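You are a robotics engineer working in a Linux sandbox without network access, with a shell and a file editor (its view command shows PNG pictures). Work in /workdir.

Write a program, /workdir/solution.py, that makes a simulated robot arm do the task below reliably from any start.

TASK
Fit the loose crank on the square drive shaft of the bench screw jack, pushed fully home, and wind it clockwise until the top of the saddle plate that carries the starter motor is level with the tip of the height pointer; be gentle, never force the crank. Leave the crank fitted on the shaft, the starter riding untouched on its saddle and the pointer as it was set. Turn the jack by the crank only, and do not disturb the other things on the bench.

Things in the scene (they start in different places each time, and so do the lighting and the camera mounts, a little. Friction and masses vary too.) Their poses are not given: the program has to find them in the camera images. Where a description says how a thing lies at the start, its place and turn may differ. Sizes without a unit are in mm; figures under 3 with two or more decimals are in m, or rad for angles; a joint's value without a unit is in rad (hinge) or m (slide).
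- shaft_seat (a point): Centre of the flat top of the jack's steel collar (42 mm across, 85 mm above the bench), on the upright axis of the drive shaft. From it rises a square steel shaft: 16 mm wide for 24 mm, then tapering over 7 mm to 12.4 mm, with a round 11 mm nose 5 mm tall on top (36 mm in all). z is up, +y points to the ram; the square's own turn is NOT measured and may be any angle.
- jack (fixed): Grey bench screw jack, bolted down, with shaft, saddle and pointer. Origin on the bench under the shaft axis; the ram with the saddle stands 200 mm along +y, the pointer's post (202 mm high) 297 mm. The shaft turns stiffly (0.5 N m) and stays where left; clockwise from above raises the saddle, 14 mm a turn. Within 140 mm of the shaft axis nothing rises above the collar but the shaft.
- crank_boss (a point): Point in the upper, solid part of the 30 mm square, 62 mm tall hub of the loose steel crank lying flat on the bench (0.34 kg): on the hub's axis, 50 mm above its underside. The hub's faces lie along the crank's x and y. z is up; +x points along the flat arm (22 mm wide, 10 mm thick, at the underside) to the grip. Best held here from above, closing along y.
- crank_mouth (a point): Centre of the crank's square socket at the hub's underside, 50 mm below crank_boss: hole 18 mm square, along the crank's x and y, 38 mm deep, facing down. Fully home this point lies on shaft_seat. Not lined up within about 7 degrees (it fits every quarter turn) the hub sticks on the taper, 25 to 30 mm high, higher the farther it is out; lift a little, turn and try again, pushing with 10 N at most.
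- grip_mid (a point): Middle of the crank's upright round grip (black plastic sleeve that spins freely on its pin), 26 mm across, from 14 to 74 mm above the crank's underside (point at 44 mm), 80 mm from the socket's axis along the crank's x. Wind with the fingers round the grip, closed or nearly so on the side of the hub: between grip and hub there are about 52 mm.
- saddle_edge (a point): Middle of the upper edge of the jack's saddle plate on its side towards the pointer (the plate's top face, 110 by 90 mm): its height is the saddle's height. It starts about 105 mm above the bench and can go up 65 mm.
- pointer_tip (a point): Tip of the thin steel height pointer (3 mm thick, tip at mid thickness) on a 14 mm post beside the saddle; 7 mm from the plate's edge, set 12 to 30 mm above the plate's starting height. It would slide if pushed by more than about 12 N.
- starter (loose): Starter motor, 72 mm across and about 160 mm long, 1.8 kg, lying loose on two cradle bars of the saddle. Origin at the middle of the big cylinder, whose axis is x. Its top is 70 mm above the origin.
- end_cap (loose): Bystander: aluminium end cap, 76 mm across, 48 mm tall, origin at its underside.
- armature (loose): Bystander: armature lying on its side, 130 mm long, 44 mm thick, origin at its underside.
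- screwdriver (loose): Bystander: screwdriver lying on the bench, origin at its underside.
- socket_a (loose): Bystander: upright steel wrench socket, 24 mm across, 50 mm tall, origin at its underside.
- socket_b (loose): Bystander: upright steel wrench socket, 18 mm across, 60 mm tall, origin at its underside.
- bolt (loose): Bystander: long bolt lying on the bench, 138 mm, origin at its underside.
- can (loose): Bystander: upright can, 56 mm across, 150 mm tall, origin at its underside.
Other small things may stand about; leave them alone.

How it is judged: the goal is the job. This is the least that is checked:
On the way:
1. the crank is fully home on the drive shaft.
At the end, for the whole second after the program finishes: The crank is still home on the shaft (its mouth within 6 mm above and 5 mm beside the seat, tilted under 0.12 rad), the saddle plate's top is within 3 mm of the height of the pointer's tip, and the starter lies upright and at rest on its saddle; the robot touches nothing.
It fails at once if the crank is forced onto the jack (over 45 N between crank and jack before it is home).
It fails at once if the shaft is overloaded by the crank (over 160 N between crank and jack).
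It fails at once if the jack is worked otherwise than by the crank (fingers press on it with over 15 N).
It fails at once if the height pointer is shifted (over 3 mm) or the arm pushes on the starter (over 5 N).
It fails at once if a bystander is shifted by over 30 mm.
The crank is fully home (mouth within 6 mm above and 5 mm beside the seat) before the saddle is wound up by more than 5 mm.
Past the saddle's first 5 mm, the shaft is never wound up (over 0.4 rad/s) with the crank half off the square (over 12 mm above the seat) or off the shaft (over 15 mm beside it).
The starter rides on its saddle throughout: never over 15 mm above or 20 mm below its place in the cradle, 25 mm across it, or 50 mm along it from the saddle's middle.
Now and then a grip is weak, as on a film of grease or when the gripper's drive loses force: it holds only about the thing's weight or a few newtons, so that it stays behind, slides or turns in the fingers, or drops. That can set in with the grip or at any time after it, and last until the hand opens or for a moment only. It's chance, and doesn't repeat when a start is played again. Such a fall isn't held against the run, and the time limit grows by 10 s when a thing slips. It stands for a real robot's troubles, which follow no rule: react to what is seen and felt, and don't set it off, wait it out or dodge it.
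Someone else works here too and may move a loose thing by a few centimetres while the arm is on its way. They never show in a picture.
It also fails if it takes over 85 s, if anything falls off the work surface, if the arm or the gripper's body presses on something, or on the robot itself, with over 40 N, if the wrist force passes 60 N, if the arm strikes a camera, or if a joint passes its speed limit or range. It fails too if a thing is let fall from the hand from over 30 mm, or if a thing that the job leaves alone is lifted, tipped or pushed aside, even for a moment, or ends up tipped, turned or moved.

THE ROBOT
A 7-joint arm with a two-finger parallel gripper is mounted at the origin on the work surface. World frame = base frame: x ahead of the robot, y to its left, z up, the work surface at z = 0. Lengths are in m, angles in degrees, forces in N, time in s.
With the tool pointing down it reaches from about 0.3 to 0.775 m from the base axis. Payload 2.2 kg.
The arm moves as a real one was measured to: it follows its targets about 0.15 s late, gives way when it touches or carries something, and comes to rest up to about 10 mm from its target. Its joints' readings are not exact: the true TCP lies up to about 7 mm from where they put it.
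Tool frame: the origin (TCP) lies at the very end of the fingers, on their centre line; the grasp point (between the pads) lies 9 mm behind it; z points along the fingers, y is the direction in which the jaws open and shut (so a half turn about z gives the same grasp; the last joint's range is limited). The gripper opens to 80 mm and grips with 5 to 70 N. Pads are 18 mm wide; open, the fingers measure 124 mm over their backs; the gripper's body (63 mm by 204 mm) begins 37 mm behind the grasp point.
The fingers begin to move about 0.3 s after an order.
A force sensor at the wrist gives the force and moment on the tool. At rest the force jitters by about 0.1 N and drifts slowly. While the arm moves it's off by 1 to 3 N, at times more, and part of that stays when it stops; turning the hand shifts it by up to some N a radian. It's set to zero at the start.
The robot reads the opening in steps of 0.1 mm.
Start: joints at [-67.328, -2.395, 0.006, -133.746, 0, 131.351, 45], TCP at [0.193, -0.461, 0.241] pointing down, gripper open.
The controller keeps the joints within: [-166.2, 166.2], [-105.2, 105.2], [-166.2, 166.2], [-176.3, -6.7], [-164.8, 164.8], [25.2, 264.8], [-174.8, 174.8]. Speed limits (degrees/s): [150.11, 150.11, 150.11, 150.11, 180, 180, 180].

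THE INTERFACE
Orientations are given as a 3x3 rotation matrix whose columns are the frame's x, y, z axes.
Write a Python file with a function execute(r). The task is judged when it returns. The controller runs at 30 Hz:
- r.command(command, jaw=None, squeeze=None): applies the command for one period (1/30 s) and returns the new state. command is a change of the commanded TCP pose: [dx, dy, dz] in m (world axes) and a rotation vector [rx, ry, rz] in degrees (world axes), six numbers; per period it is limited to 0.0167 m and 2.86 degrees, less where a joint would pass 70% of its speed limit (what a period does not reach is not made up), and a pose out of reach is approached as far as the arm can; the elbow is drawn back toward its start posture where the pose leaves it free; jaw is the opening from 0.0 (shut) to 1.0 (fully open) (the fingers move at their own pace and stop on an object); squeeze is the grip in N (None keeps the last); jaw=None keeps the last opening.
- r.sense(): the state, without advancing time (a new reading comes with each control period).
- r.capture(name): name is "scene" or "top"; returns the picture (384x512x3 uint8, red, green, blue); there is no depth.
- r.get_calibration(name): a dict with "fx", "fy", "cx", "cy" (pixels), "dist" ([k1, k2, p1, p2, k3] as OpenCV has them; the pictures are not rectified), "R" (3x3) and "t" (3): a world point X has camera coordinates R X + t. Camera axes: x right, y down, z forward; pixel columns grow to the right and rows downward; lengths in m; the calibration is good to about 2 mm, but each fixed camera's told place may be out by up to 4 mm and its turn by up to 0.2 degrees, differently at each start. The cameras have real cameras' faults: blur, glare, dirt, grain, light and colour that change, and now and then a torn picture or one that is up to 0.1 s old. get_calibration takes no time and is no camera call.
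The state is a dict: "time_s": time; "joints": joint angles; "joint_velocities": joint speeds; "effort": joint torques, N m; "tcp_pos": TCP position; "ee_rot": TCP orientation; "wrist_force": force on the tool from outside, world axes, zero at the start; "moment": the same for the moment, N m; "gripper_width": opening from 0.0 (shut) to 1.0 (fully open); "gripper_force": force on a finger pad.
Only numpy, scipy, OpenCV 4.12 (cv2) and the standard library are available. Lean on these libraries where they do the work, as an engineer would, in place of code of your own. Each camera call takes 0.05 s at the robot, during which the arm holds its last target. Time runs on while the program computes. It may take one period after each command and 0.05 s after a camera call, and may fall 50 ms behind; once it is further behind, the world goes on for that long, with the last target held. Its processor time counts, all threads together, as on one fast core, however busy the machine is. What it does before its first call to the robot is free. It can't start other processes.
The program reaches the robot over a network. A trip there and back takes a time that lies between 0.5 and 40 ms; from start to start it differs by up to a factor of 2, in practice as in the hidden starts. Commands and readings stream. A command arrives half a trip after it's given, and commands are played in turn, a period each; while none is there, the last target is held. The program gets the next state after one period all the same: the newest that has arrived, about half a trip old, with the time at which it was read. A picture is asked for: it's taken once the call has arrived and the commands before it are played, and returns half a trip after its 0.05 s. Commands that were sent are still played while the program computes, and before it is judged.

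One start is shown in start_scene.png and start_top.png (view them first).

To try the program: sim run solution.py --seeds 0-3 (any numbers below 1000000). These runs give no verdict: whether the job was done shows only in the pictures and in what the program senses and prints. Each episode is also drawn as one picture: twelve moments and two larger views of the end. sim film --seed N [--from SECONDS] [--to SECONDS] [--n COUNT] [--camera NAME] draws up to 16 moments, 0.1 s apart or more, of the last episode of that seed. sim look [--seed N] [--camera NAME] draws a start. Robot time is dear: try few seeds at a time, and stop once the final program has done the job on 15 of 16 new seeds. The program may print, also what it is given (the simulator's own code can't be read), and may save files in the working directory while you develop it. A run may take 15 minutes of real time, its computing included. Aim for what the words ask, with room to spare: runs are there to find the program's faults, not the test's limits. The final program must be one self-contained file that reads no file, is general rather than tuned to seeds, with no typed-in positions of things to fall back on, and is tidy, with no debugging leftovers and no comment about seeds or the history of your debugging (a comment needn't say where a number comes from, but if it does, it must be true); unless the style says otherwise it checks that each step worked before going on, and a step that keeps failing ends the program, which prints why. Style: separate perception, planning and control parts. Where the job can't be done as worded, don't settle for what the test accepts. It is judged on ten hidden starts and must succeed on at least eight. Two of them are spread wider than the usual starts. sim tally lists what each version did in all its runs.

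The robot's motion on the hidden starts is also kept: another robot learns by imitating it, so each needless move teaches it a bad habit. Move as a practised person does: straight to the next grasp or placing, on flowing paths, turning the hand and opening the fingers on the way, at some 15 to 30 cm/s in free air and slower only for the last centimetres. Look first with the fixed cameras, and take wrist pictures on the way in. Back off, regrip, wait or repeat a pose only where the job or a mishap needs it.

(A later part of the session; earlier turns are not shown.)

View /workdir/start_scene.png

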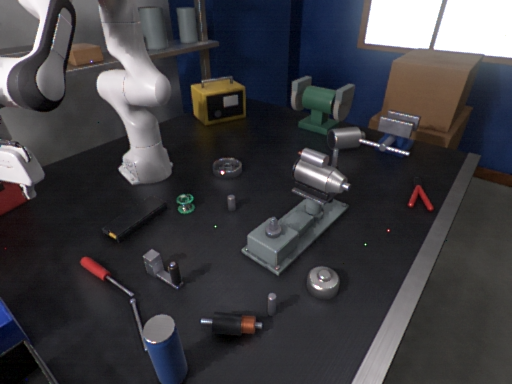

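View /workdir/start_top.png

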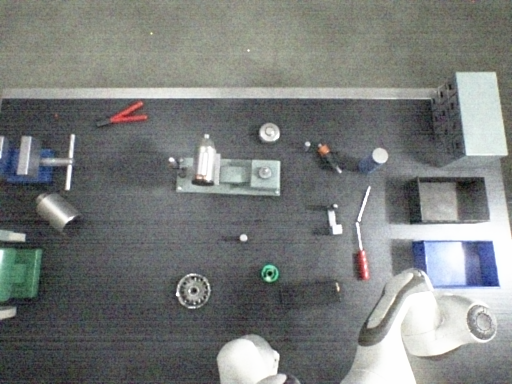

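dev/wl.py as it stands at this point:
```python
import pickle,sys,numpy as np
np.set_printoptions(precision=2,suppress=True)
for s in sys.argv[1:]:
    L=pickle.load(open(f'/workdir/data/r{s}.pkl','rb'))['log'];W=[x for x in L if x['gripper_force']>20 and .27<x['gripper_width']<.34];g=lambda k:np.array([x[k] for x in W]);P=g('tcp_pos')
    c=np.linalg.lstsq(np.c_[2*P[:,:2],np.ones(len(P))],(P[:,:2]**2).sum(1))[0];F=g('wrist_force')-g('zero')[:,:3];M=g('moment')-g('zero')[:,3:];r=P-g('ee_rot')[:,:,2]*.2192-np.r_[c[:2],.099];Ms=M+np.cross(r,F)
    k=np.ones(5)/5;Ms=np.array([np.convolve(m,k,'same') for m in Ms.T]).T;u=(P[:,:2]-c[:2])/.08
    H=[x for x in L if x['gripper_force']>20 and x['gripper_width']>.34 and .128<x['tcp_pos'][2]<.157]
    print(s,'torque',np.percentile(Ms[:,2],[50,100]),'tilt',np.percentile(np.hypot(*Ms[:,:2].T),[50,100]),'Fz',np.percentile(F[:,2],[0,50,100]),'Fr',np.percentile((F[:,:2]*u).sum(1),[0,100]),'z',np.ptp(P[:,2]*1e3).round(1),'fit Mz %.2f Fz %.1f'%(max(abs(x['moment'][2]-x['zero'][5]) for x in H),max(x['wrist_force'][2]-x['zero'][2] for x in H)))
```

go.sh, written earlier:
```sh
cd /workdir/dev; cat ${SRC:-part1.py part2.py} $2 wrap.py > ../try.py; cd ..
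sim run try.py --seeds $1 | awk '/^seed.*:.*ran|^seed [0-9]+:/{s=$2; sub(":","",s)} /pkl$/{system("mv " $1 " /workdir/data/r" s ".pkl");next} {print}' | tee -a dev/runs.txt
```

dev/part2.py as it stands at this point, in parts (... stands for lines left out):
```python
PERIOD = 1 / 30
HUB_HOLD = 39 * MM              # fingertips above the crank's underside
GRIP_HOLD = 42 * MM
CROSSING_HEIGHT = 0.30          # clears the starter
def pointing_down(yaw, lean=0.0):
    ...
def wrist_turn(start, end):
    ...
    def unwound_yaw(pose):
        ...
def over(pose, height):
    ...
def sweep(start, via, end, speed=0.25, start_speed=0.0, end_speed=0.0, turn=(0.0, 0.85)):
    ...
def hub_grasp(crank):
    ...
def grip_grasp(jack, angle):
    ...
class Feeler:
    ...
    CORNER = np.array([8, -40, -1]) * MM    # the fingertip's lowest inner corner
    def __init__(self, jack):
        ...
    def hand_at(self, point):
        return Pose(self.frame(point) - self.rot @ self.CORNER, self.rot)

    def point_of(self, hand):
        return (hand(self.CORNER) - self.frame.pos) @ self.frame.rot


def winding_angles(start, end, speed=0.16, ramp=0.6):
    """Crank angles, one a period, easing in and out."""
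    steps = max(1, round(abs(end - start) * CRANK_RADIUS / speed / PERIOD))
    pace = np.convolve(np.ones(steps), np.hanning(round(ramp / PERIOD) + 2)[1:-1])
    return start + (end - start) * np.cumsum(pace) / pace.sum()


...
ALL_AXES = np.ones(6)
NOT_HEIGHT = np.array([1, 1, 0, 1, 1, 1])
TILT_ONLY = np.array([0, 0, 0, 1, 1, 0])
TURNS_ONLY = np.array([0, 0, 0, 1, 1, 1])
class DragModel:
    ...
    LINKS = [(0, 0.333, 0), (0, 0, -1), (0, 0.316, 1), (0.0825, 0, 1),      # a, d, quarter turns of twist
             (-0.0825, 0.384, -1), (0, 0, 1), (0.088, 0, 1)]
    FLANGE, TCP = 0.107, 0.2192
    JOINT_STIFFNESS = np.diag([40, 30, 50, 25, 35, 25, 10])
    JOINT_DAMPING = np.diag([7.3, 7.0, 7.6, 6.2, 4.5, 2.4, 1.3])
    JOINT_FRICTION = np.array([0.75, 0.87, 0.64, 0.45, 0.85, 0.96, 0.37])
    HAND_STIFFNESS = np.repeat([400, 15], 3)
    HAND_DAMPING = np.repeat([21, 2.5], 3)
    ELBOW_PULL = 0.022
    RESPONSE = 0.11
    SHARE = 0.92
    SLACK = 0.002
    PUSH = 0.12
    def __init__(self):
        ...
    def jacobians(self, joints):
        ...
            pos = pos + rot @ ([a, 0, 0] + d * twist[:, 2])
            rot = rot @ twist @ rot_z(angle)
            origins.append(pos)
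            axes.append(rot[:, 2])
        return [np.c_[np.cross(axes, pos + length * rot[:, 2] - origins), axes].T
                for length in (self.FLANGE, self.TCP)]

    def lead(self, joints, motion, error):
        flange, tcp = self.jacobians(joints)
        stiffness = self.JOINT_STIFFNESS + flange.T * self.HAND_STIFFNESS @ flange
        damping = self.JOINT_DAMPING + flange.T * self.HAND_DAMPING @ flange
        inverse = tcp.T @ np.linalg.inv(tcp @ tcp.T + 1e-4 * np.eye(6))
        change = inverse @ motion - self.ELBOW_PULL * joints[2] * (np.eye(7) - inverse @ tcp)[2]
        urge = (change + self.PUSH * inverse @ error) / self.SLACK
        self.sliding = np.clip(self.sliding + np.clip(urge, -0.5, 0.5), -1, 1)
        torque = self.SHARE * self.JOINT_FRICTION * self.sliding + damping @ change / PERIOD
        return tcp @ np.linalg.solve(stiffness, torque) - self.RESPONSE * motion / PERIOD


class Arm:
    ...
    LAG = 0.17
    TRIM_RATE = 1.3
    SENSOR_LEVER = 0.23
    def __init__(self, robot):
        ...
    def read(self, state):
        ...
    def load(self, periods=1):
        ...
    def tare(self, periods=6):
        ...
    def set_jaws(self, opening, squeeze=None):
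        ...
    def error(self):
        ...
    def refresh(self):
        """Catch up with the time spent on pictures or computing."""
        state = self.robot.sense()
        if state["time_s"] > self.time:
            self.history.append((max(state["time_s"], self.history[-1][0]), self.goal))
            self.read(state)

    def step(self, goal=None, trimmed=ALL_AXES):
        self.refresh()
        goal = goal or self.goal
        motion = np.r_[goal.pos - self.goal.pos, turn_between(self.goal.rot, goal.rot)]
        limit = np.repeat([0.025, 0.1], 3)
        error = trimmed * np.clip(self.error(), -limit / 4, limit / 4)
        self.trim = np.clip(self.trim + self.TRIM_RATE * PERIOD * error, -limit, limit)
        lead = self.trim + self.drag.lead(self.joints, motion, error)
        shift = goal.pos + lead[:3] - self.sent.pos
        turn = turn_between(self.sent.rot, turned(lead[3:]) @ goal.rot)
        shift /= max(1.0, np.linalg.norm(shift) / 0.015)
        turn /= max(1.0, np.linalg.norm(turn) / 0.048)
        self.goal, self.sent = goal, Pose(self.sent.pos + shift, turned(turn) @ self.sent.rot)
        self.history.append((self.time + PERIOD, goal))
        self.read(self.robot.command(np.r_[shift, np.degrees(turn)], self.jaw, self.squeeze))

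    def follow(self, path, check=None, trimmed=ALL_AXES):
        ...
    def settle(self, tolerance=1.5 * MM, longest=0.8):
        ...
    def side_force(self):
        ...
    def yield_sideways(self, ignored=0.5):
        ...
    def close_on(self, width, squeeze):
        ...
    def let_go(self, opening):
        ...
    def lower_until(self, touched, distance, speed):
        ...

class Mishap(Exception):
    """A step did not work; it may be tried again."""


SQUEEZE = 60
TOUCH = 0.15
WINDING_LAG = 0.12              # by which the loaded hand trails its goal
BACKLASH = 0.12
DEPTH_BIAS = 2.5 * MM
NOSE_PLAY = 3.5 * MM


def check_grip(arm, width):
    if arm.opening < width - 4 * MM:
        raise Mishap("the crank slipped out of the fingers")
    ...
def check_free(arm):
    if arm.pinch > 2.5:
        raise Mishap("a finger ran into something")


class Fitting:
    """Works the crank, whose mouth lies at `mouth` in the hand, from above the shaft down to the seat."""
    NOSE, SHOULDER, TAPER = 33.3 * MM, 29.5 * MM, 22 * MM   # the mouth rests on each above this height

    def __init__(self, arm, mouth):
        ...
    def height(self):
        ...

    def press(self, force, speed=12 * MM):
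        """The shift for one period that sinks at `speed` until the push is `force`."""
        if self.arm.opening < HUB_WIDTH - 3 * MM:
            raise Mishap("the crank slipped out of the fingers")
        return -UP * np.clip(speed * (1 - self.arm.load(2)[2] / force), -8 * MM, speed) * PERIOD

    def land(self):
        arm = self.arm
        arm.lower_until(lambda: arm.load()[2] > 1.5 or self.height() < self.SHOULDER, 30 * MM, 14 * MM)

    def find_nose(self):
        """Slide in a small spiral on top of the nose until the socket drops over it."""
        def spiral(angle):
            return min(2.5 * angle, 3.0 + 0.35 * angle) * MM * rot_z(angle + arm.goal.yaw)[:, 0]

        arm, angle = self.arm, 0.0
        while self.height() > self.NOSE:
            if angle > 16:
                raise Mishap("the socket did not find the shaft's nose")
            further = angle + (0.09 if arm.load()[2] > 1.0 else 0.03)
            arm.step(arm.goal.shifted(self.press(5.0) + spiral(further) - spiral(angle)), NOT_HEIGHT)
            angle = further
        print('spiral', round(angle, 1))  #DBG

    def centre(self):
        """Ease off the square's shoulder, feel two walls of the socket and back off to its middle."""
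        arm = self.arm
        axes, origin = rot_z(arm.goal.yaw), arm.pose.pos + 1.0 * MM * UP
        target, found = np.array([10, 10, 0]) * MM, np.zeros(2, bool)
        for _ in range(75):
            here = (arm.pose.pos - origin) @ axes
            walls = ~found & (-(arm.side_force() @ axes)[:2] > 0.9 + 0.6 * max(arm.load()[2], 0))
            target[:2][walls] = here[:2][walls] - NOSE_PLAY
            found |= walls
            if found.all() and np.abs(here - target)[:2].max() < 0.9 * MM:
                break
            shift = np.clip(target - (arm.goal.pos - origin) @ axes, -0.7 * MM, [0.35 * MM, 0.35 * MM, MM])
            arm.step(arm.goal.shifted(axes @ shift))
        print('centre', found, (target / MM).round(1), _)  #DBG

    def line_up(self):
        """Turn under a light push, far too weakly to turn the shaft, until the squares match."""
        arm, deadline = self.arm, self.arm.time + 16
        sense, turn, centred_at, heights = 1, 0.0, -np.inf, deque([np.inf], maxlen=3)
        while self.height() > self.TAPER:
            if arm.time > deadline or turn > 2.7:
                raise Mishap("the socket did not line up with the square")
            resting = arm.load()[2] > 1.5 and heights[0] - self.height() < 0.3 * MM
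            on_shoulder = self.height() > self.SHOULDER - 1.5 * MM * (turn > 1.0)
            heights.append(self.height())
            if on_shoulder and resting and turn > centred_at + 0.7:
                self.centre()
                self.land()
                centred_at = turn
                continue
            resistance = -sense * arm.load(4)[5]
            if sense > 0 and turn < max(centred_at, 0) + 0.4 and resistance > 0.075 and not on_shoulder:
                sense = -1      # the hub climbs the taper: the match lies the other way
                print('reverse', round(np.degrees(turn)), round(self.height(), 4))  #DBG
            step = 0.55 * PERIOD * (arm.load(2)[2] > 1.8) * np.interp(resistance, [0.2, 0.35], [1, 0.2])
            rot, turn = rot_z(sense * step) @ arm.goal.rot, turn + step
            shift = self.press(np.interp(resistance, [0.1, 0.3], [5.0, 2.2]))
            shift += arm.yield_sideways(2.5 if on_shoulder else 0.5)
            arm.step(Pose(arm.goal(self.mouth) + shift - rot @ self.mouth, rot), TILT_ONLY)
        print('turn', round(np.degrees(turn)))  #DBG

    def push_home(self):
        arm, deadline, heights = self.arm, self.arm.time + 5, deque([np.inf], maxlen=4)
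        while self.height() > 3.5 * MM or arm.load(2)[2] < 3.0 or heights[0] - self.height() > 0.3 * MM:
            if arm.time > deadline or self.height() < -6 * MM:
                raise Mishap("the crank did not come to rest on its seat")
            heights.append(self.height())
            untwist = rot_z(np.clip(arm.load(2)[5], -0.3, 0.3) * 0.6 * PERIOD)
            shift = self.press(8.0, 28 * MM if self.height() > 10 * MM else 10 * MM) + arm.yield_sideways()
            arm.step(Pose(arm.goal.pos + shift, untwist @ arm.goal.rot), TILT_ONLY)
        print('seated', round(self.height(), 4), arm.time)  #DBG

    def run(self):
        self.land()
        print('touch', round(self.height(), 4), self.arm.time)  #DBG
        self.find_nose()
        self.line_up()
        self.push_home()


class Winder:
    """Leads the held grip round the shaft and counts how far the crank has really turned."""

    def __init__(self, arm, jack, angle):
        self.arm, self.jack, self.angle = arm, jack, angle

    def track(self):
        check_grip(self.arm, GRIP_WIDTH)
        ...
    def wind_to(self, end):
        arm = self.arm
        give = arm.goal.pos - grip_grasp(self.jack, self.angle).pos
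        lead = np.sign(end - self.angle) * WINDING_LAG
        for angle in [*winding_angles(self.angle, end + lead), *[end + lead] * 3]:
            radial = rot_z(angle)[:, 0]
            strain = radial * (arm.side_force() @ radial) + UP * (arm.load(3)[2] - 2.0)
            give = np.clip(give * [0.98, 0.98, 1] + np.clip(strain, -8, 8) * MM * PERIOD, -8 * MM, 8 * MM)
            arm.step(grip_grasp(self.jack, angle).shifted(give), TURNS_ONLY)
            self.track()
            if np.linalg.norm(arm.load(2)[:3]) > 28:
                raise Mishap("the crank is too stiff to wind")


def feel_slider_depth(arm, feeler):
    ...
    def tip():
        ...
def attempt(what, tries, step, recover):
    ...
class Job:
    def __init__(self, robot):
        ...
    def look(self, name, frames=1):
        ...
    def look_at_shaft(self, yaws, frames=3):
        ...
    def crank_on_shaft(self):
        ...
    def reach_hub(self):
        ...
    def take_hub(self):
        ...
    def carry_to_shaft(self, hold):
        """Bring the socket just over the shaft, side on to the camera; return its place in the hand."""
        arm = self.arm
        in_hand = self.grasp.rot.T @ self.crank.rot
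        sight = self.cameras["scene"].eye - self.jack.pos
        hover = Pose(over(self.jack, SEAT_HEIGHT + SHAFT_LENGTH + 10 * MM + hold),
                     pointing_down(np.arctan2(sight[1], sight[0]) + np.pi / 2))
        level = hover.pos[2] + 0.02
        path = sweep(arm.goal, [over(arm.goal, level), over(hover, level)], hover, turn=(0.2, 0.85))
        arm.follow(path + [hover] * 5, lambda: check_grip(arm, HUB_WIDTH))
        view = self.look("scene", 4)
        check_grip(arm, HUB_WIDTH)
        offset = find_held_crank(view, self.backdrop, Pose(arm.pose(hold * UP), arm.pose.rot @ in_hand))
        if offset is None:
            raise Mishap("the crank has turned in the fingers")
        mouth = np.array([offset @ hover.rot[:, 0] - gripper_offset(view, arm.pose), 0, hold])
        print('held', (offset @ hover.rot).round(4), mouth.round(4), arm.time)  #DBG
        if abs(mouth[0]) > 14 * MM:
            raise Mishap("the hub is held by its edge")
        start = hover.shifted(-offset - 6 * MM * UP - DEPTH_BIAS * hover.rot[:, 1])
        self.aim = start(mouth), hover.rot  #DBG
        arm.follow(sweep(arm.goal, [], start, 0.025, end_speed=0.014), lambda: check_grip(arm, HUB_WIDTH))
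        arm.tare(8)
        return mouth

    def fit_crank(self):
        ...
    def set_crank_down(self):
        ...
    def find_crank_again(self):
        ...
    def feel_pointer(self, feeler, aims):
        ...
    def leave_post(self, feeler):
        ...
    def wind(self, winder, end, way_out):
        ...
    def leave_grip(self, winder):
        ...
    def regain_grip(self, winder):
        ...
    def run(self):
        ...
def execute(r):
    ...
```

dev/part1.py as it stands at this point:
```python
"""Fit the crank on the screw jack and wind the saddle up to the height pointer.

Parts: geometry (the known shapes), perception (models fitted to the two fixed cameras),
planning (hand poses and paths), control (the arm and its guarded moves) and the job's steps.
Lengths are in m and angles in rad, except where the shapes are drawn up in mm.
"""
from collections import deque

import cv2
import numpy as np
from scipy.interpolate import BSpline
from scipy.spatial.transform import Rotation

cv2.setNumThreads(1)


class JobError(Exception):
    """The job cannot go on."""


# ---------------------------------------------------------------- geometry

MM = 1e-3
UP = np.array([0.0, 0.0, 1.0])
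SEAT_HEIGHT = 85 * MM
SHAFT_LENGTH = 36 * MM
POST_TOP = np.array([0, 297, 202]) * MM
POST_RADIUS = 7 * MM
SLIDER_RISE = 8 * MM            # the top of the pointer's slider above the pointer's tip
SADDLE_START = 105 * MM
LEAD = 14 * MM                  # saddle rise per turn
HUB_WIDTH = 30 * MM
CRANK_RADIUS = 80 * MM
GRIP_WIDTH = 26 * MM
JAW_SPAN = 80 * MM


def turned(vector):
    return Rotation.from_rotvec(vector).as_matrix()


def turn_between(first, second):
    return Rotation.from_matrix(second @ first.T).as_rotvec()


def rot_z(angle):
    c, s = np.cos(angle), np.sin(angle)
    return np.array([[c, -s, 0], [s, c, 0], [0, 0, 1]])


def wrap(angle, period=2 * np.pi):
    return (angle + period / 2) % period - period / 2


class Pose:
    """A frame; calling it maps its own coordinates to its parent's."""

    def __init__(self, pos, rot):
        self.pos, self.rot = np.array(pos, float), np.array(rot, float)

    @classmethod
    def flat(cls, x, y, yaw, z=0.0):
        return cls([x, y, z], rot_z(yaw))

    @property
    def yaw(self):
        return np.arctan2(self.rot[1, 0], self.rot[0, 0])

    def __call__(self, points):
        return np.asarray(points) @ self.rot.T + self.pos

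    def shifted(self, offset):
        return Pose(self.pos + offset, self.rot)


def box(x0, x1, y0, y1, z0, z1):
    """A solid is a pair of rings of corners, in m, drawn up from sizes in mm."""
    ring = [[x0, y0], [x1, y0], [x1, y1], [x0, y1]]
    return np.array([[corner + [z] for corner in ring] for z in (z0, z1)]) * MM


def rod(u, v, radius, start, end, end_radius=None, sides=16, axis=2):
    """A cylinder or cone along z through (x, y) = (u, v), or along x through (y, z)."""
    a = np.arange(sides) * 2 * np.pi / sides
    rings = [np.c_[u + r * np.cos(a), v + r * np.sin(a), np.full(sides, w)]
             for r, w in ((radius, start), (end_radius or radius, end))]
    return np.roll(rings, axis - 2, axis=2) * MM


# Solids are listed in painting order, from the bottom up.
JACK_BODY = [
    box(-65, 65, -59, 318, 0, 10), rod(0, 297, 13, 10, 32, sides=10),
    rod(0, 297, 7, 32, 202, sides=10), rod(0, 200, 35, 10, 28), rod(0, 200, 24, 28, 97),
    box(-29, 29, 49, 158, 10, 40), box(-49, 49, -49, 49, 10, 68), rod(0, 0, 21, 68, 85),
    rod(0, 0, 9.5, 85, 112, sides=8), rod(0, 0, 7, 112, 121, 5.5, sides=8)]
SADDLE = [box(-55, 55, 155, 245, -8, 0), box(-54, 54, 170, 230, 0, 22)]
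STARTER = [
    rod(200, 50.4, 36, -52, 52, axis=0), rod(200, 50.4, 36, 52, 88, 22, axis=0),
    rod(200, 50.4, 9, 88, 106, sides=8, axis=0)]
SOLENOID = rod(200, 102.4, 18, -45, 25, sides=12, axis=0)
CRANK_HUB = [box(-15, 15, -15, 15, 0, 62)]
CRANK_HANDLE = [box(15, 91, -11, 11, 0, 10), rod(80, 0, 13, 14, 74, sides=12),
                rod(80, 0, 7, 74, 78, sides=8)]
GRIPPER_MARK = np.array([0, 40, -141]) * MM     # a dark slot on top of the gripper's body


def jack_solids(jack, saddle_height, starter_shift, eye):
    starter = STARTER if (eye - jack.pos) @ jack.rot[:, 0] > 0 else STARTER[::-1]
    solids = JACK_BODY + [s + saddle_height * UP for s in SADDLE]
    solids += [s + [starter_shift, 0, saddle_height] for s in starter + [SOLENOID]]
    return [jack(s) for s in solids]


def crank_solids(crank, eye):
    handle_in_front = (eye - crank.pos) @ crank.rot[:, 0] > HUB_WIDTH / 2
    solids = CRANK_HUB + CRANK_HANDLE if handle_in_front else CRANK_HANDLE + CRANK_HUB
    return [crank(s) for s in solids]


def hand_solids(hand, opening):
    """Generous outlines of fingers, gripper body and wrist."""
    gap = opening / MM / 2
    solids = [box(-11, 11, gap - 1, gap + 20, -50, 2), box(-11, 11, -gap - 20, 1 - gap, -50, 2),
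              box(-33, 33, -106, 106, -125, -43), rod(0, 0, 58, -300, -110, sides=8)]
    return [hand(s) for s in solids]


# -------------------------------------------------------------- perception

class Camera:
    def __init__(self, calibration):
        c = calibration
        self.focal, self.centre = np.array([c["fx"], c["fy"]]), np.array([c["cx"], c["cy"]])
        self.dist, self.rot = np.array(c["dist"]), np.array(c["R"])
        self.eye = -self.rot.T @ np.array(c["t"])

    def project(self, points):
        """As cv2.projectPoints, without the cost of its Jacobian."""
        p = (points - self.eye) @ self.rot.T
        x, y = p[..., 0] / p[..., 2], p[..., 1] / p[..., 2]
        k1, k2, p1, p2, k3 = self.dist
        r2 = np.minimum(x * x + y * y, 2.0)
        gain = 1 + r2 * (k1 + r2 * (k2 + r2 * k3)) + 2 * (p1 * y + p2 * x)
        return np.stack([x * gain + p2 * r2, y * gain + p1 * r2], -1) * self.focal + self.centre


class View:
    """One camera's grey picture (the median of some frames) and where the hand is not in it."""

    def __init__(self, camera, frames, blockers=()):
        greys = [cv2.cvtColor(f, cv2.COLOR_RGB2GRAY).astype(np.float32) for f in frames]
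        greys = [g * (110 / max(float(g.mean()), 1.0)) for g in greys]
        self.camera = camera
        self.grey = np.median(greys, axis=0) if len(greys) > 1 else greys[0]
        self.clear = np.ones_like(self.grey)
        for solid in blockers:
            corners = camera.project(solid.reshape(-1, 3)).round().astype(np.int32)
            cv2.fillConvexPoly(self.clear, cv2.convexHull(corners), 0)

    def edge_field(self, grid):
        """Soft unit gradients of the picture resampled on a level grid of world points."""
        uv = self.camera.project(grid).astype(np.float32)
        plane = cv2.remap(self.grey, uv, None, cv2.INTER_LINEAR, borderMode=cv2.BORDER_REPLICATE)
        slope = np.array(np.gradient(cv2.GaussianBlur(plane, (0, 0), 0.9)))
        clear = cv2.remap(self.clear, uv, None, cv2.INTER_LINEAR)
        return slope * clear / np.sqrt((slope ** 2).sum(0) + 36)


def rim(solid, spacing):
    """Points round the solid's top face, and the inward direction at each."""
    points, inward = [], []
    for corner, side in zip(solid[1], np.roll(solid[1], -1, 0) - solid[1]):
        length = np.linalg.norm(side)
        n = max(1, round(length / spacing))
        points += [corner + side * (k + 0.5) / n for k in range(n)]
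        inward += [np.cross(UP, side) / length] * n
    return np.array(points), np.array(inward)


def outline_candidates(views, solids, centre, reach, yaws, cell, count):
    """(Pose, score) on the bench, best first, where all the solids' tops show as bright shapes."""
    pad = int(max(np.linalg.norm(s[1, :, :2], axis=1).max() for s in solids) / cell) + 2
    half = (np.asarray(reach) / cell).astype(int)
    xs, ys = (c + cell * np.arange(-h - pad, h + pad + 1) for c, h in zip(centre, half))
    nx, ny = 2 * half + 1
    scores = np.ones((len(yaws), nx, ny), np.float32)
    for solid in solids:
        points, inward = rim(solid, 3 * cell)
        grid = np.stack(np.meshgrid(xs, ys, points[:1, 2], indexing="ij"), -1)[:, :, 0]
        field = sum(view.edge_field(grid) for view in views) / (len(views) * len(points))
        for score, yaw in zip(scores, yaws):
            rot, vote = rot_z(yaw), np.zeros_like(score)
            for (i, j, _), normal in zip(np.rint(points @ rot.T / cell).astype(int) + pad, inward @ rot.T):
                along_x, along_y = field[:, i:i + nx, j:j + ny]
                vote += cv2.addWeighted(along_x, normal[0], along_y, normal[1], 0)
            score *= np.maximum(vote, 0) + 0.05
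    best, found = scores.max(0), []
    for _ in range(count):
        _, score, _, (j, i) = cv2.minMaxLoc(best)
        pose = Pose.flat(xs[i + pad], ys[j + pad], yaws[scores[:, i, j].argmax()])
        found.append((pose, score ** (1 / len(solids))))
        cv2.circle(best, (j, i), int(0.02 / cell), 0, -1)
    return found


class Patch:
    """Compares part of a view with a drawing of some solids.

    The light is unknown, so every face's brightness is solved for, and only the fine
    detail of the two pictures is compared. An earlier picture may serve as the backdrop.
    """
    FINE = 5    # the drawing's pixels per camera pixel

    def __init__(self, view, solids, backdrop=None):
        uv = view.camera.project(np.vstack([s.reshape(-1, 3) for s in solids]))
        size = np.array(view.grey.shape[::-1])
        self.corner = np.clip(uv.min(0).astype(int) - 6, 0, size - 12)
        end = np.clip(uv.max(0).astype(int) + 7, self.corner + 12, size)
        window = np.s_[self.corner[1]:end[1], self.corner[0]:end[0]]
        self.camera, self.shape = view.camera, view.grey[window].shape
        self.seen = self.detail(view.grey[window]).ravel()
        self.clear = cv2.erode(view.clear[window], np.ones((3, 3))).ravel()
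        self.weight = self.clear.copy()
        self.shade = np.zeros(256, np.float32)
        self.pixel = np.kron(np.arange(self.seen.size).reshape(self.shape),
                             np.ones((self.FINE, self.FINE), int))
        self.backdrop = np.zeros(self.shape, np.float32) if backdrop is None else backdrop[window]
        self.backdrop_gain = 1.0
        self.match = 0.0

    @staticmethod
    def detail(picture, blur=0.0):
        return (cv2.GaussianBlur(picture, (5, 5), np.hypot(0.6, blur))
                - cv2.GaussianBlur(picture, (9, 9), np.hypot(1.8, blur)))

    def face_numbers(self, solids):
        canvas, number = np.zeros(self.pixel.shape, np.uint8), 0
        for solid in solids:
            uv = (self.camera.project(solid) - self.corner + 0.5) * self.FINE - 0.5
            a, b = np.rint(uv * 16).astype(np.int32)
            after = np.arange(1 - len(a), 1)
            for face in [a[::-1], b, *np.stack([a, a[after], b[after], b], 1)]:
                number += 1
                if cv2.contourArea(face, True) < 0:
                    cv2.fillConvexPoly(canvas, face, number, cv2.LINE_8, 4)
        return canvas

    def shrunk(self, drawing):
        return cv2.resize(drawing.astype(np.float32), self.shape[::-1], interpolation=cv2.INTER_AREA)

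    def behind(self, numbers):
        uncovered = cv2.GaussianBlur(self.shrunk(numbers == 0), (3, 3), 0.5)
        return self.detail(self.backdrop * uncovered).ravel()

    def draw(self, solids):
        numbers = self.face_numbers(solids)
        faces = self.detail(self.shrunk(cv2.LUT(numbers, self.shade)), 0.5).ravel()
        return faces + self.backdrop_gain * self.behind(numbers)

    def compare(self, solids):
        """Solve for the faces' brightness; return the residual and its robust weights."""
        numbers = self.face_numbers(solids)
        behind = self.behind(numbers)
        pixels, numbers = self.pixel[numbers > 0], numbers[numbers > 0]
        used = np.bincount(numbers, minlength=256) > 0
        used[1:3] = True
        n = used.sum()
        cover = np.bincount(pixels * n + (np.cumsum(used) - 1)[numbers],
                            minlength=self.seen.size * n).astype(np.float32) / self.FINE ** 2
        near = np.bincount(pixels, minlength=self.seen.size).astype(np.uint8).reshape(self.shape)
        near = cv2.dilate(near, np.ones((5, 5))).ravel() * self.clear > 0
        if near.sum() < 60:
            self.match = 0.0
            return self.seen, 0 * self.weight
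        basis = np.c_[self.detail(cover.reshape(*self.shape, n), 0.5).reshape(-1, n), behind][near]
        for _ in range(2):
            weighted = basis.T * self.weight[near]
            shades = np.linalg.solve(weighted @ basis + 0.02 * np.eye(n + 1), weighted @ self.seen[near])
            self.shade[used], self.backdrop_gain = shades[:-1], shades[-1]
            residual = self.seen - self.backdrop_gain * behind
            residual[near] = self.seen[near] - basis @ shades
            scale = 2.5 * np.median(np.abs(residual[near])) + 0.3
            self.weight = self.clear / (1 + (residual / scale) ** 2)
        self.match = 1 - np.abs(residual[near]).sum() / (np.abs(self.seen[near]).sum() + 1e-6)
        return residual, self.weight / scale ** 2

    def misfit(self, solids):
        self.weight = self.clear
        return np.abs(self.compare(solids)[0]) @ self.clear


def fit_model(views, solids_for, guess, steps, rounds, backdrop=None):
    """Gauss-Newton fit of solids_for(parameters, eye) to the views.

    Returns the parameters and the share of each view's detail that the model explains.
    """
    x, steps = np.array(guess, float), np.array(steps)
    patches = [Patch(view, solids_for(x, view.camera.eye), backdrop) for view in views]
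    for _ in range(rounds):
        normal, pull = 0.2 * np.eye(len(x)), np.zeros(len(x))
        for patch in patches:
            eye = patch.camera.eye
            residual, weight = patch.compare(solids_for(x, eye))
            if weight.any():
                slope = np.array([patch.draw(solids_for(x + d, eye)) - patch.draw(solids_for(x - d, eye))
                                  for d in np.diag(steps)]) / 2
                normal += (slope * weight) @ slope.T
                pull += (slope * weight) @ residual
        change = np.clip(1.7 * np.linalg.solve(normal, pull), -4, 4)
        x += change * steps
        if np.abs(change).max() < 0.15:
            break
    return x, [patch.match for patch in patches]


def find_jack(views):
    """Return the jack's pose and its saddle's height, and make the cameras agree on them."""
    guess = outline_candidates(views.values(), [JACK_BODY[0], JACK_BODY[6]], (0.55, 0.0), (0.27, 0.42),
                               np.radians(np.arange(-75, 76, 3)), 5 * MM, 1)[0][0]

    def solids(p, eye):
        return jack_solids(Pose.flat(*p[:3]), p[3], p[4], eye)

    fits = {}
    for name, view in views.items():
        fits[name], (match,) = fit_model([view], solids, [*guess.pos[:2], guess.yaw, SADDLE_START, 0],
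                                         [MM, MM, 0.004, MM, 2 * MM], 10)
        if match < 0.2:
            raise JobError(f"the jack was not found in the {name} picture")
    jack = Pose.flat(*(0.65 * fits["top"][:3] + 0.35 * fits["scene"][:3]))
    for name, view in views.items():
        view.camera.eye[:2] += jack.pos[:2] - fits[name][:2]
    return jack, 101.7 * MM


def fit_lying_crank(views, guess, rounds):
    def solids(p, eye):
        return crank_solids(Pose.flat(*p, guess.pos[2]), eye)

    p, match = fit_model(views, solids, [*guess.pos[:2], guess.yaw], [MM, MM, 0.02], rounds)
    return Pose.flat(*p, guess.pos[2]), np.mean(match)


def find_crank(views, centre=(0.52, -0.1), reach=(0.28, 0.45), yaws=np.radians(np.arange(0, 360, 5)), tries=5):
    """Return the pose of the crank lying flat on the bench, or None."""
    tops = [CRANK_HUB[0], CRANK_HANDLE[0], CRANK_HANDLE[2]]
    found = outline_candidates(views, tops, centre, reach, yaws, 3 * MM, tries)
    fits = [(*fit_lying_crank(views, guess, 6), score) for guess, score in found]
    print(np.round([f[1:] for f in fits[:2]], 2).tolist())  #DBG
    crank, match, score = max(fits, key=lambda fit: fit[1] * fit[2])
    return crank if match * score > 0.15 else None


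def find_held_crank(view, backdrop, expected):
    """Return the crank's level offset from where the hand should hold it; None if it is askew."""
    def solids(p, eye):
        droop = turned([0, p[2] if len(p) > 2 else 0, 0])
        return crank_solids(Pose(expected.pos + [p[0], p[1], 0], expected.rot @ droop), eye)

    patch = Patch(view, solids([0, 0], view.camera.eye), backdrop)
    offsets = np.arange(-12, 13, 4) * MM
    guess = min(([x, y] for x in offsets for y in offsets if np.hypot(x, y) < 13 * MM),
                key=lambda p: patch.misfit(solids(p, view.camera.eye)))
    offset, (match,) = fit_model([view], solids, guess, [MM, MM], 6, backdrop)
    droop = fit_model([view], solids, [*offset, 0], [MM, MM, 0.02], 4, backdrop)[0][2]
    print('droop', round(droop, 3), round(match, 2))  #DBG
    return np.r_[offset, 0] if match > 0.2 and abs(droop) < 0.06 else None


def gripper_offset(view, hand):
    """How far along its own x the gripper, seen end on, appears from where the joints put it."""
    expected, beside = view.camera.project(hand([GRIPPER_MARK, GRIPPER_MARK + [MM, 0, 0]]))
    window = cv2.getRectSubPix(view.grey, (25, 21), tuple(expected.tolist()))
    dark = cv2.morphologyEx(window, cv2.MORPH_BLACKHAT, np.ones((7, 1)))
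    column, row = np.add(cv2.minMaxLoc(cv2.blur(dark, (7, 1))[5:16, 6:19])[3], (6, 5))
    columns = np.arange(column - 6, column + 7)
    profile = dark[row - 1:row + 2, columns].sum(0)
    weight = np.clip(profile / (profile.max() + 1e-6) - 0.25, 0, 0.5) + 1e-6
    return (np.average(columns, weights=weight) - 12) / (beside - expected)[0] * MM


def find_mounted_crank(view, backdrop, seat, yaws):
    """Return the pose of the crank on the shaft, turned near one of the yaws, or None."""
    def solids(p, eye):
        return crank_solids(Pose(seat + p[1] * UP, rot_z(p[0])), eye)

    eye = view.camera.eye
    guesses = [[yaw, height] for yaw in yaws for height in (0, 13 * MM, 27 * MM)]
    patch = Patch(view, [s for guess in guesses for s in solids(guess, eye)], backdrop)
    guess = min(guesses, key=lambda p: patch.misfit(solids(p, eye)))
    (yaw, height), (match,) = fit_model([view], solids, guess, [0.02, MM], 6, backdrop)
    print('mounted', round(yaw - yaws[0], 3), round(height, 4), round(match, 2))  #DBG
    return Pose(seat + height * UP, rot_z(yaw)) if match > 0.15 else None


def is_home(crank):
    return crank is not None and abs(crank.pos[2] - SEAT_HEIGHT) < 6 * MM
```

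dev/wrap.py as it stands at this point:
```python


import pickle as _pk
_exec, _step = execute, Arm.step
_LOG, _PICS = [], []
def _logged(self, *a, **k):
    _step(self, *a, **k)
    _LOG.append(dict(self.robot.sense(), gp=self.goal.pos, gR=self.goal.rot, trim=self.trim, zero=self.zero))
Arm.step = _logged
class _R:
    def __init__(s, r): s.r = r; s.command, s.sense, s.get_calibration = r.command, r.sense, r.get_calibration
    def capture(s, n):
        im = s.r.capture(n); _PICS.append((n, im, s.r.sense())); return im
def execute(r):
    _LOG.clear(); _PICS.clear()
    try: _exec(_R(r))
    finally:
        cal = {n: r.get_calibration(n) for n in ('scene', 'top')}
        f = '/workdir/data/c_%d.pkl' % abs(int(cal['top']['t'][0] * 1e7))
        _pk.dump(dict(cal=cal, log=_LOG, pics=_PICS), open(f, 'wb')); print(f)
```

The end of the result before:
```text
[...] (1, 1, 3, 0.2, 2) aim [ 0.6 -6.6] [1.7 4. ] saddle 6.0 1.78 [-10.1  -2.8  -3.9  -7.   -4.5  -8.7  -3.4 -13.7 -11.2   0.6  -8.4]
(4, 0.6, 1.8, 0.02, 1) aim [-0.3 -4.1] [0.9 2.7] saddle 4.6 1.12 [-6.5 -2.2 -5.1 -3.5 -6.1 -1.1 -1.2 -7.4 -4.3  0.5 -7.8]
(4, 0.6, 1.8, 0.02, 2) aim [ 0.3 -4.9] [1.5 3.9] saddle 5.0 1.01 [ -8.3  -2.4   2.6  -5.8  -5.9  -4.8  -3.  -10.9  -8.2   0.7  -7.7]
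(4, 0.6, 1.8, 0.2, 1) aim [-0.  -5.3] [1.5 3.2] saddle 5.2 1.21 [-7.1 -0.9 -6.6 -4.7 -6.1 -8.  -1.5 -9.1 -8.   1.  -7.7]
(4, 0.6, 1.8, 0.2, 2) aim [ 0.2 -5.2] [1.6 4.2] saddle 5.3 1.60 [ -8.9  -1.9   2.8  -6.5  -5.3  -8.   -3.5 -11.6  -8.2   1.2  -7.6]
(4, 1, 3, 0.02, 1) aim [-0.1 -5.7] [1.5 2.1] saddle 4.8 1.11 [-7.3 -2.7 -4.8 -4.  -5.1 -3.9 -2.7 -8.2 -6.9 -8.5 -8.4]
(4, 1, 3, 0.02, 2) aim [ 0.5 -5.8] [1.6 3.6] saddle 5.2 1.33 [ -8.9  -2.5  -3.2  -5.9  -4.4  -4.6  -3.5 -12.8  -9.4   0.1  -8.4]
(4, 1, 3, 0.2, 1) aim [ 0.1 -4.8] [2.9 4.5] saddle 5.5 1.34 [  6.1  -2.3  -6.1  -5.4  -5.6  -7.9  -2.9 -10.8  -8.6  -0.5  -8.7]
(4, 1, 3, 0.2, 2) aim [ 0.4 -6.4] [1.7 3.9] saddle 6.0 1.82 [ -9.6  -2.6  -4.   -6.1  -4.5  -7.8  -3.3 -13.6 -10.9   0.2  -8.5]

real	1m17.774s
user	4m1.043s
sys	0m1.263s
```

```bash
cd /workdir/dev; cat > ed.py <<'E'
class Ed:
    def __init__(s,f):s.f=f;s.s=open(f).read()
    def rep(s,a,b):
        assert a in s.s,a
        s.s=s.s.replace(a,b)
    def span(s,a,b,new):
        i=s.s.index(a);j=s.s.index(b,i) if b else len(s.s);s.s=s.s[:i]+new+s.s[j:]
    def save(s):open(s.f,'w').write(s.s)
E
python3 - <<'E'
from ed import Ed
e=Ed('part2.py')
e.rep("def lead(self, joints, motion, error):","def lead(self, joints, motion, error, force):")
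e.rep("        return tcp @ np.linalg.solve(stiffness","        torque += force @ tcp[:3]\n        return tcp @ np.linalg.solve(stiffness")
e.rep("def step(self, goal=None, trimmed=ALL_AXES):\n",'def step(self, goal=None, trimmed=ALL_AXES, force=np.zeros(3)):\n        """One period towards `goal`, trimming the given axes and exerting `force` on top."""\n')
e.rep("motion, error)\n","motion, error, force)\n")
e.span("    def land(self)","    def push_home",'''    def land(self):
        """Sink until the hub rests on something, or has reached the taper."""
        arm, heights = self.arm, deque([np.inf], maxlen=2)
        for _ in range(90):
            if self.height() < self.SHOULDER or arm.load()[2] > 1.5 and heights[0] - self.height() < 0.25 * MM:
                return
            heights.append(self.height())
            arm.step(arm.goal.shifted(self.press(6.0)), NOT_HEIGHT)

    def find_nose(self):
        """Slide in a small spiral on top of the nose until the socket drops over it."""
        arm, angle = self.arm, 0.0

        def spiral(a):
            return rot_z(arm.goal.yaw) @ [min(0.1 * a, 0.9) * np.cos(a), np.sin(a), 0] * (3.5 + 0.3 * a) * MM

        while self.height() > self.NOSE:
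            if angle > 18:
                raise Mishap("the socket did not find the shaft's nose")
            further = angle + (0.1 if arm.load()[2] > 0.8 else 0.02)
            arm.step(arm.goal.shifted(self.press(2.5) + spiral(further) - spiral(angle)), NOT_HEIGHT,
                     np.clip(-0.8 * arm.side_force(), -2.5, 2.5))
            angle = further
        print('spiral', round(angle, 1))  #DBG

    def centre(self):
        """Lift a little, feel two walls of the socket with the nose, and back off to the middle."""
        arm, axes = self.arm, rot_z(self.arm.goal.yaw)
        middle = arm.pose.pos + self.LIFT * UP

        def creep(target):
            shift = np.clip((target - arm.goal.pos) @ axes, -0.8 * MM, [0.4 * MM, 0.4 * MM, MM])
            arm.step(arm.goal.shifted(axes @ shift), 2 * ALL_AXES)

        for along in axes.T[:2]:
            for tick in range(45):
                creep(middle + 10 * MM * along)
                force = arm.side_force()
                rubbing = max(arm.load(2)[2], 0) + abs(np.cross(force, along)[2])
                if tick > 5 and -force @ along > 0.6 + 0.9 * rubbing:
                    break
            middle = middle + along * ((arm.pose.pos - middle) @ along - NOSE_PLAY)
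        for _ in range(30):
            if np.linalg.norm((arm.pose.pos - middle)[:2]) < 0.9 * MM:
                break
            creep(middle)
        print('centred', arm.time)  #DBG

    def pass_shoulder(self):
        """Lift a little, turn and try again until the hub gets over the top of the square."""
        arm = self.arm
        for tried in range(8):
            self.land()
            print('rest', round(self.height(), 4), round(arm.time, 1))  #DBG
            if self.height() < self.SHOULDER:
                return
            if tried % 4 == 0:
                self.centre()
            elif tried < 7:
                rot = rot_z(0.5) @ arm.goal.rot
                lifted = Pose(over(arm.goal, arm.pose.pos[2] + self.LIFT), arm.goal.rot)
                arm.follow(sweep(arm.goal, [], lifted, 0.04))
                arm.follow(sweep(lifted, [], Pose(lifted(self.mouth) - rot @ self.mouth, rot)), trimmed=2 * ALL_AXES)
        raise Mishap("the socket did not get over the top of the square")

    def line_up(self):
        """Turn the way the taper leads, under a light push, until the squares match."""
        arm, deadline = self.arm, self.arm.time + 7
        sense, rate, reversed_at = 1, 0.0, 0.0
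        while self.height() > self.TAPER:
            if arm.time > deadline:
                raise Mishap("the socket did not line up with the square")
            push, resistance = arm.load(2)[2], -sense * arm.load(2)[5]
            if resistance > 0.06 and arm.time > reversed_at + 0.5:
                sense, rate, reversed_at = -sense, 0.0, arm.time
                print('reverse', round(self.height(), 4), round(arm.time, 1))  #DBG
            rate += 0.4 * (np.interp(push, [1.0, 3.0], [0, 0.3]) - rate)
            rot = rot_z(sense * rate * PERIOD) @ arm.goal.rot
            mouth = arm.goal(self.mouth) + self.press(4.5) + arm.yield_sideways()
            arm.step(Pose(mouth - rot @ self.mouth, rot), TILT_ONLY)

''')
e.rep("        self.line_up()\n","        self.pass_shoulder()\n        self.line_up()\n")
e.rep("above this height\n","above this height\n    LIFT = 1.8 * MM\n")
e.rep("hover.shifted(-offset - 6 * MM * UP - DEPTH_BIAS * hover.rot[:, 1])","hover.shifted(-hover.rot @ (offset @ hover.rot * [1, RANGE_TRUST, 0]) - 6 * MM * UP)")
e.rep("DEPTH_BIAS = 2.5 * MM","RANGE_TRUST = 0.45              # the camera's weight against the arm's, along the line of sight")
e.span("        lead = np.sign(end","            self.track()",'''        sense = np.sign(end - self.angle)
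        angles = [*winding_angles(self.angle, end), *[end] * 5]
        for tick, angle in enumerate(angles):
            radial, tangent, _ = rot_z(angle).T
            strain = radial * (arm.side_force() @ rot_z(self.angle)[:, 0]) + UP * (arm.load(3)[2] - 1.0)
            give = np.clip(give * [0.98, 0.98, 1] + np.clip(strain, -8, 8) * 1.5 * MM * PERIOD, -8 * MM, 8 * MM)
            pull = sense * WINDING_FORCE * min(1.0, tick / 20) * rot_z(angle - sense * 0.1)[:, 1]
            arm.step(grip_grasp(self.jack, angle).shifted(give), TURNS_ONLY, pull)
''')
e.rep("radial, tangent, _ = rot_z(angle).T","radial = rot_z(angle)[:, 0]")
e.rep("WINDING_LAG = 0.12              # by which the loaded hand trails its goal","WINDING_FORCE = 7.0")
e.rep("speed=0.16, ramp=0.6","speed=0.15, ramp=0.9")
e.save()
e=Ed('part1.py');e.rep("[0, 40, -141]","[-2.5, 40, -141]");e.rep("101.7 * MM","102.7 * MM");e.save()
e=Ed('wrap.py');e.rep("    _step(self, *a, **k)\n","    _step(self, *a, **k)\n    if self.time > 83: raise JobError('dev timeout')\n");e.save()
E
bash go.sh 10 ; bash go.sh 6; bash go.sh 12-15; python3 wl.py 10 6 12 13 14 15
```

```text
seed 10: ran (40.48 s, 1.14 s of it while the program computed)
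  peaks (forces smoothed over 0.04 s; joint_speed as a share of its limit): {'wrist_N': 10.81, 'joint_speed': 0.3}
  printed:
    [[0.62, 0.88], [0.15, 0.55]]
    [[0.55, 0.94]]
    moved (array([ 0.0001, -0.0004,  0.    ]), np.float64(0.006))
    droop 0.024 0.47
    held [-0.0001 -0.0087  0.    ] [-0.0004  0.      0.0385] 8.375
    touch 0.0311 9.7917
    spiral 0.0
    rest 0.031 9.9
    centred 12.225
    rest 0.0293 12.8
    seated 0.0004 16.925
    aim error [ 2.  -2.7] from jack [ 2.1 -0. ]
    mounted -0.026 0.0018 0.33
    post [2.5 7.8 8. ] 21.3417
    edge -3.8 8.0 22.675
    slider [  0.5  -5.4 -53.5] -3.8 0.9 [ 0.  -0.9  0.8] 25.2083
    pointer 0.1325 saddle 0.1027
    ANGLE 0.3
    short -0.082 37.3083
    mounted 0.059 -0.0007 0.27
    Done: the crank is home and the saddle is wound up by 29.8 mm.
seed 10 drawn, picture: /workdir/pics/film_64_10.png
1 run
seed 6: ran (36.39 s, 0.68 s of it while the program computed)
  peaks (forces smoothed over 0.04 s; joint_speed as a share of its limit): {'wrist_N': 10.63, 'joint_speed': 0.3}
  printed:
    [[0.69, 0.86], [0.46, 0.5]]
    [[0.61, 0.93]]
    moved (array([ 0.0004, -0.0001,  0.    ]), np.float64(-0.001))
    droop -0.002 0.59
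    held [ 0.0004 -0.0098  0.    ] [0.0019 0.     0.0382] 7.65
    touch 0.0305 9.05
    spiral 0.0
    rest 0.0305 9.1
    centred 11.45
    rest 0.0291 11.9
    seated -0.0 14.95
    aim error [ 1.3 -2.3] from jack [3.5 0.3]
    mounted 0.002 0.0 0.44
    post [1.3 6.9 6.4] 19.425
    edge -2.1 6.4 20.5917
    slider [  0.9  -4.3 -66.4] -2.1 1.0 [-0.2 -1.1  1.1] 24.125
    pointer 0.1211 saddle 0.1027
    ANGLE -24.1
    short -0.032 33.325
    mounted 0.032 -0.0001 0.43
    Done: the crank is home and the saddle is wound up by 18.4 mm.
seed 6 drawn, picture: /workdir/pics/film_65_6.png
1 run
seed 12: ran (39.02 s, 0.82 s of it while the program computed)
  peaks (forces smoothed over 0.04 s; joint_speed as a share of its limit): {'wrist_N': 10.4, 'joint_speed': 0.29}
  printed:
    [[0.59, 0.68], [0.17, 0.48]]
    [[0.59, 0.53]]
    moved (array([-0.0002,  0.0002,  0.    ]), np.float64(0.01))
    droop -0.009 0.64
    held [ 0.002  -0.0033  0.    ] [0.0023 0.     0.038 ] 8.7417
    touch 0.0301 10.125
    spiral 0.0
    rest 0.03 10.2
    centred 11.7583
    rest 0.0293 12.3
    seated -0.0005 15.125
    aim error [ 0.  -2.9] from jack [-0.6  1.3]
    mounted 0.024 -0.0028 0.59
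    post [1.8 7.8 7.9] 19.9333
    edge -2.7 8.2 21.3667
    slider [  0.8  -5.3 -54.3] -2.7 0.8 [-0.1 -1.2  0.9] 23.9667
    pointer 0.1315 saddle 0.1027
    ANGLE -42.0
    short -0.079 35.9
    mounted 0.048 -0.0015 0.45
    Done: the crank is home and the saddle is wound up by 28.8 mm.
seed 13: ran (36.86 s, 0.86 s of it while the program computed)
  peaks (forces smoothed over 0.04 s; joint_speed as a share of its limit): {'wrist_N': 11.03, 'joint_speed': 0.26}; upsets: ['crank was moved 32 mm at 3.1 s']
  printed:
    [[0.6, 0.86], [0.15, 0.49]]
    [[0.45, 0.9]]
    moved (array([-0.0176, -0.0269,  0.    ]), np.float64(-0.005))
    droop -0.013 0.53
    held [ 0.0009 -0.0067  0.    ] [0.0002 0.     0.0381] 8.525
    touch 0.0294 9.9417
    spiral 0.0
    rest 0.0294 9.9
    seated 0.0001 12.7417
    aim error [ 0.4 -0.1] from jack [ 1.4 -2.5]
    mounted 0.011 -0.0012 0.55
    post [2.5 7.9 7.6] 17.625
    edge -2.4 7.8 18.9583
    slider [  1.2  -3.9 -52.9] -2.4 0.5 [ 0.5 -0.1  0.7] 21.3917
    pointer 0.1333 saddle 0.1027
    ANGLE -44.5
    short -0.032 33.7583
    mounted 0.043 0.0001 0.63
    Done: the crank is home and the saddle is wound up by 30.6 mm.
seed 14: ran (36.19 s, 0.85 s of it while the program computed)
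  peaks (forces smoothed over 0.04 s; joint_speed as a share of its limit): {'wrist_N': 11.21, 'joint_speed': 0.29}
  printed:
    [[0.59, 0.67], [0.39, 0.43]]
    [[0.38, 0.58]]
    moved (array([-0.0002,  0.0002,  0.    ]), np.float64(0.006))
    droop -0.001 0.52
    held [ 0.0016 -0.0129  0.    ] [0.0017 0.     0.0388] 8.25
    touch 0.0293 9.7167
    spiral 0.0
    rest 0.0293 9.7
    reverse 0.0236 10.7
    seated 0.0012 12.7167
    aim error [1.3 0.8] from jack [ 4.2 -5.3]
    mounted -0.037 0.0003 0.3
    post [1.7 7.9 7.7] 17.825
    edge -1.5 8.0 19.0917
    slider [  0.9  -2.9 -58.9] -1.5 1.3 [ 0.5 -0.8  1.2] 22.1583
    pointer 0.1271 saddle 0.1027
    ANGLE 8.3
    short -0.061 33.025
    mounted 0.014 0.0021 0.37
    Done: the crank is home and the saddle is wound up by 24.4 mm.
seed 15: ran (39.05 s, 0.91 s of it while the program computed)
  peaks (forces smoothed over 0.04 s; joint_speed as a share of its limit): {'wrist_N': 10.88, 'joint_speed': 0.3}
  printed:
    [[0.57, 0.85], [0.21, 0.49]]
    [[0.48, 0.75]]
    moved (array([ 0.0006, -0.001 ,  0.    ]), np.float64(0.007))
    droop 0.014 0.53
    held [ 0.0005 -0.0034  0.    ] [0.0021 0.     0.0379] 8.2083
    touch 0.03 9.7
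    spiral 0.0
    rest 0.03 9.8
    centred 11.0333
    rest 0.0294 11.4
    seated -0.0004 15.6
    aim error [-0.6  3.3] from jack [ 3.6 -3.2]
    mounted -0.033 -0.0002 0.49
    post [0.5 7.5 7.3] 20.0167
    edge -2.9 7.7 21.25
    slider [  0.8  -5.2 -53.6] -2.9 0.9 [-0.  -0.9  0.9] 23.75
    pointer 0.1327 saddle 0.1027
    ANGLE -1.9
    short -0.083 35.8833
    mounted 0.028 -0.0006 0.36
    Done: the crank is home and the saddle is wound up by 30.0 mm.
seed 12 drawn, picture: /workdir/pics/film_69_12.png
seed 13 drawn, picture: /workdir/pics/film_69_13.png
seed 14 drawn, picture: /workdir/pics/film_69_14.png
seed 15 drawn, picture: /workdir/pics/film_69_15.png
4 run
10 torque [0.65 0.72] tilt [0.19 0.45] Fz [-6.27  0.95  5.92] Fr [-5.9   2.48] z 1.8 fit Mz 0.03 Fz 5.8
6 torque [0.7  0.78] tilt [0.23 0.44] Fz [-6.55  1.04  5.86] Fr [-3.97  3.19] z 1.2 fit Mz 0.04 Fz 3.5
12 torque [0.63 0.79] tilt [0.24 0.55] Fz [-6.23  1.23  5.91] Fr [-5.38  4.51] z 1.3 fit Mz 0.04 Fz 3.7
13 torque [0.71 0.79] tilt [0.22 0.46] Fz [-5.95  1.02  5.91] Fr [-5.51  4.52] z 1.4 fit Mz 0.06 Fz 3.9
14 torque [0.65 0.74] tilt [0.56 0.92] Fz [-4.79  0.76  5.56] Fr [-6.18  2.53] z 3.5 fit Mz 0.11 Fz 5.0
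15 torque [0.65 0.78] tilt [0.19 0.57] Fz [-6.54  1.    5.78] Fr [-4.79  2.67] z 1.6 fit Mz 0.04 Fz 4.9
```

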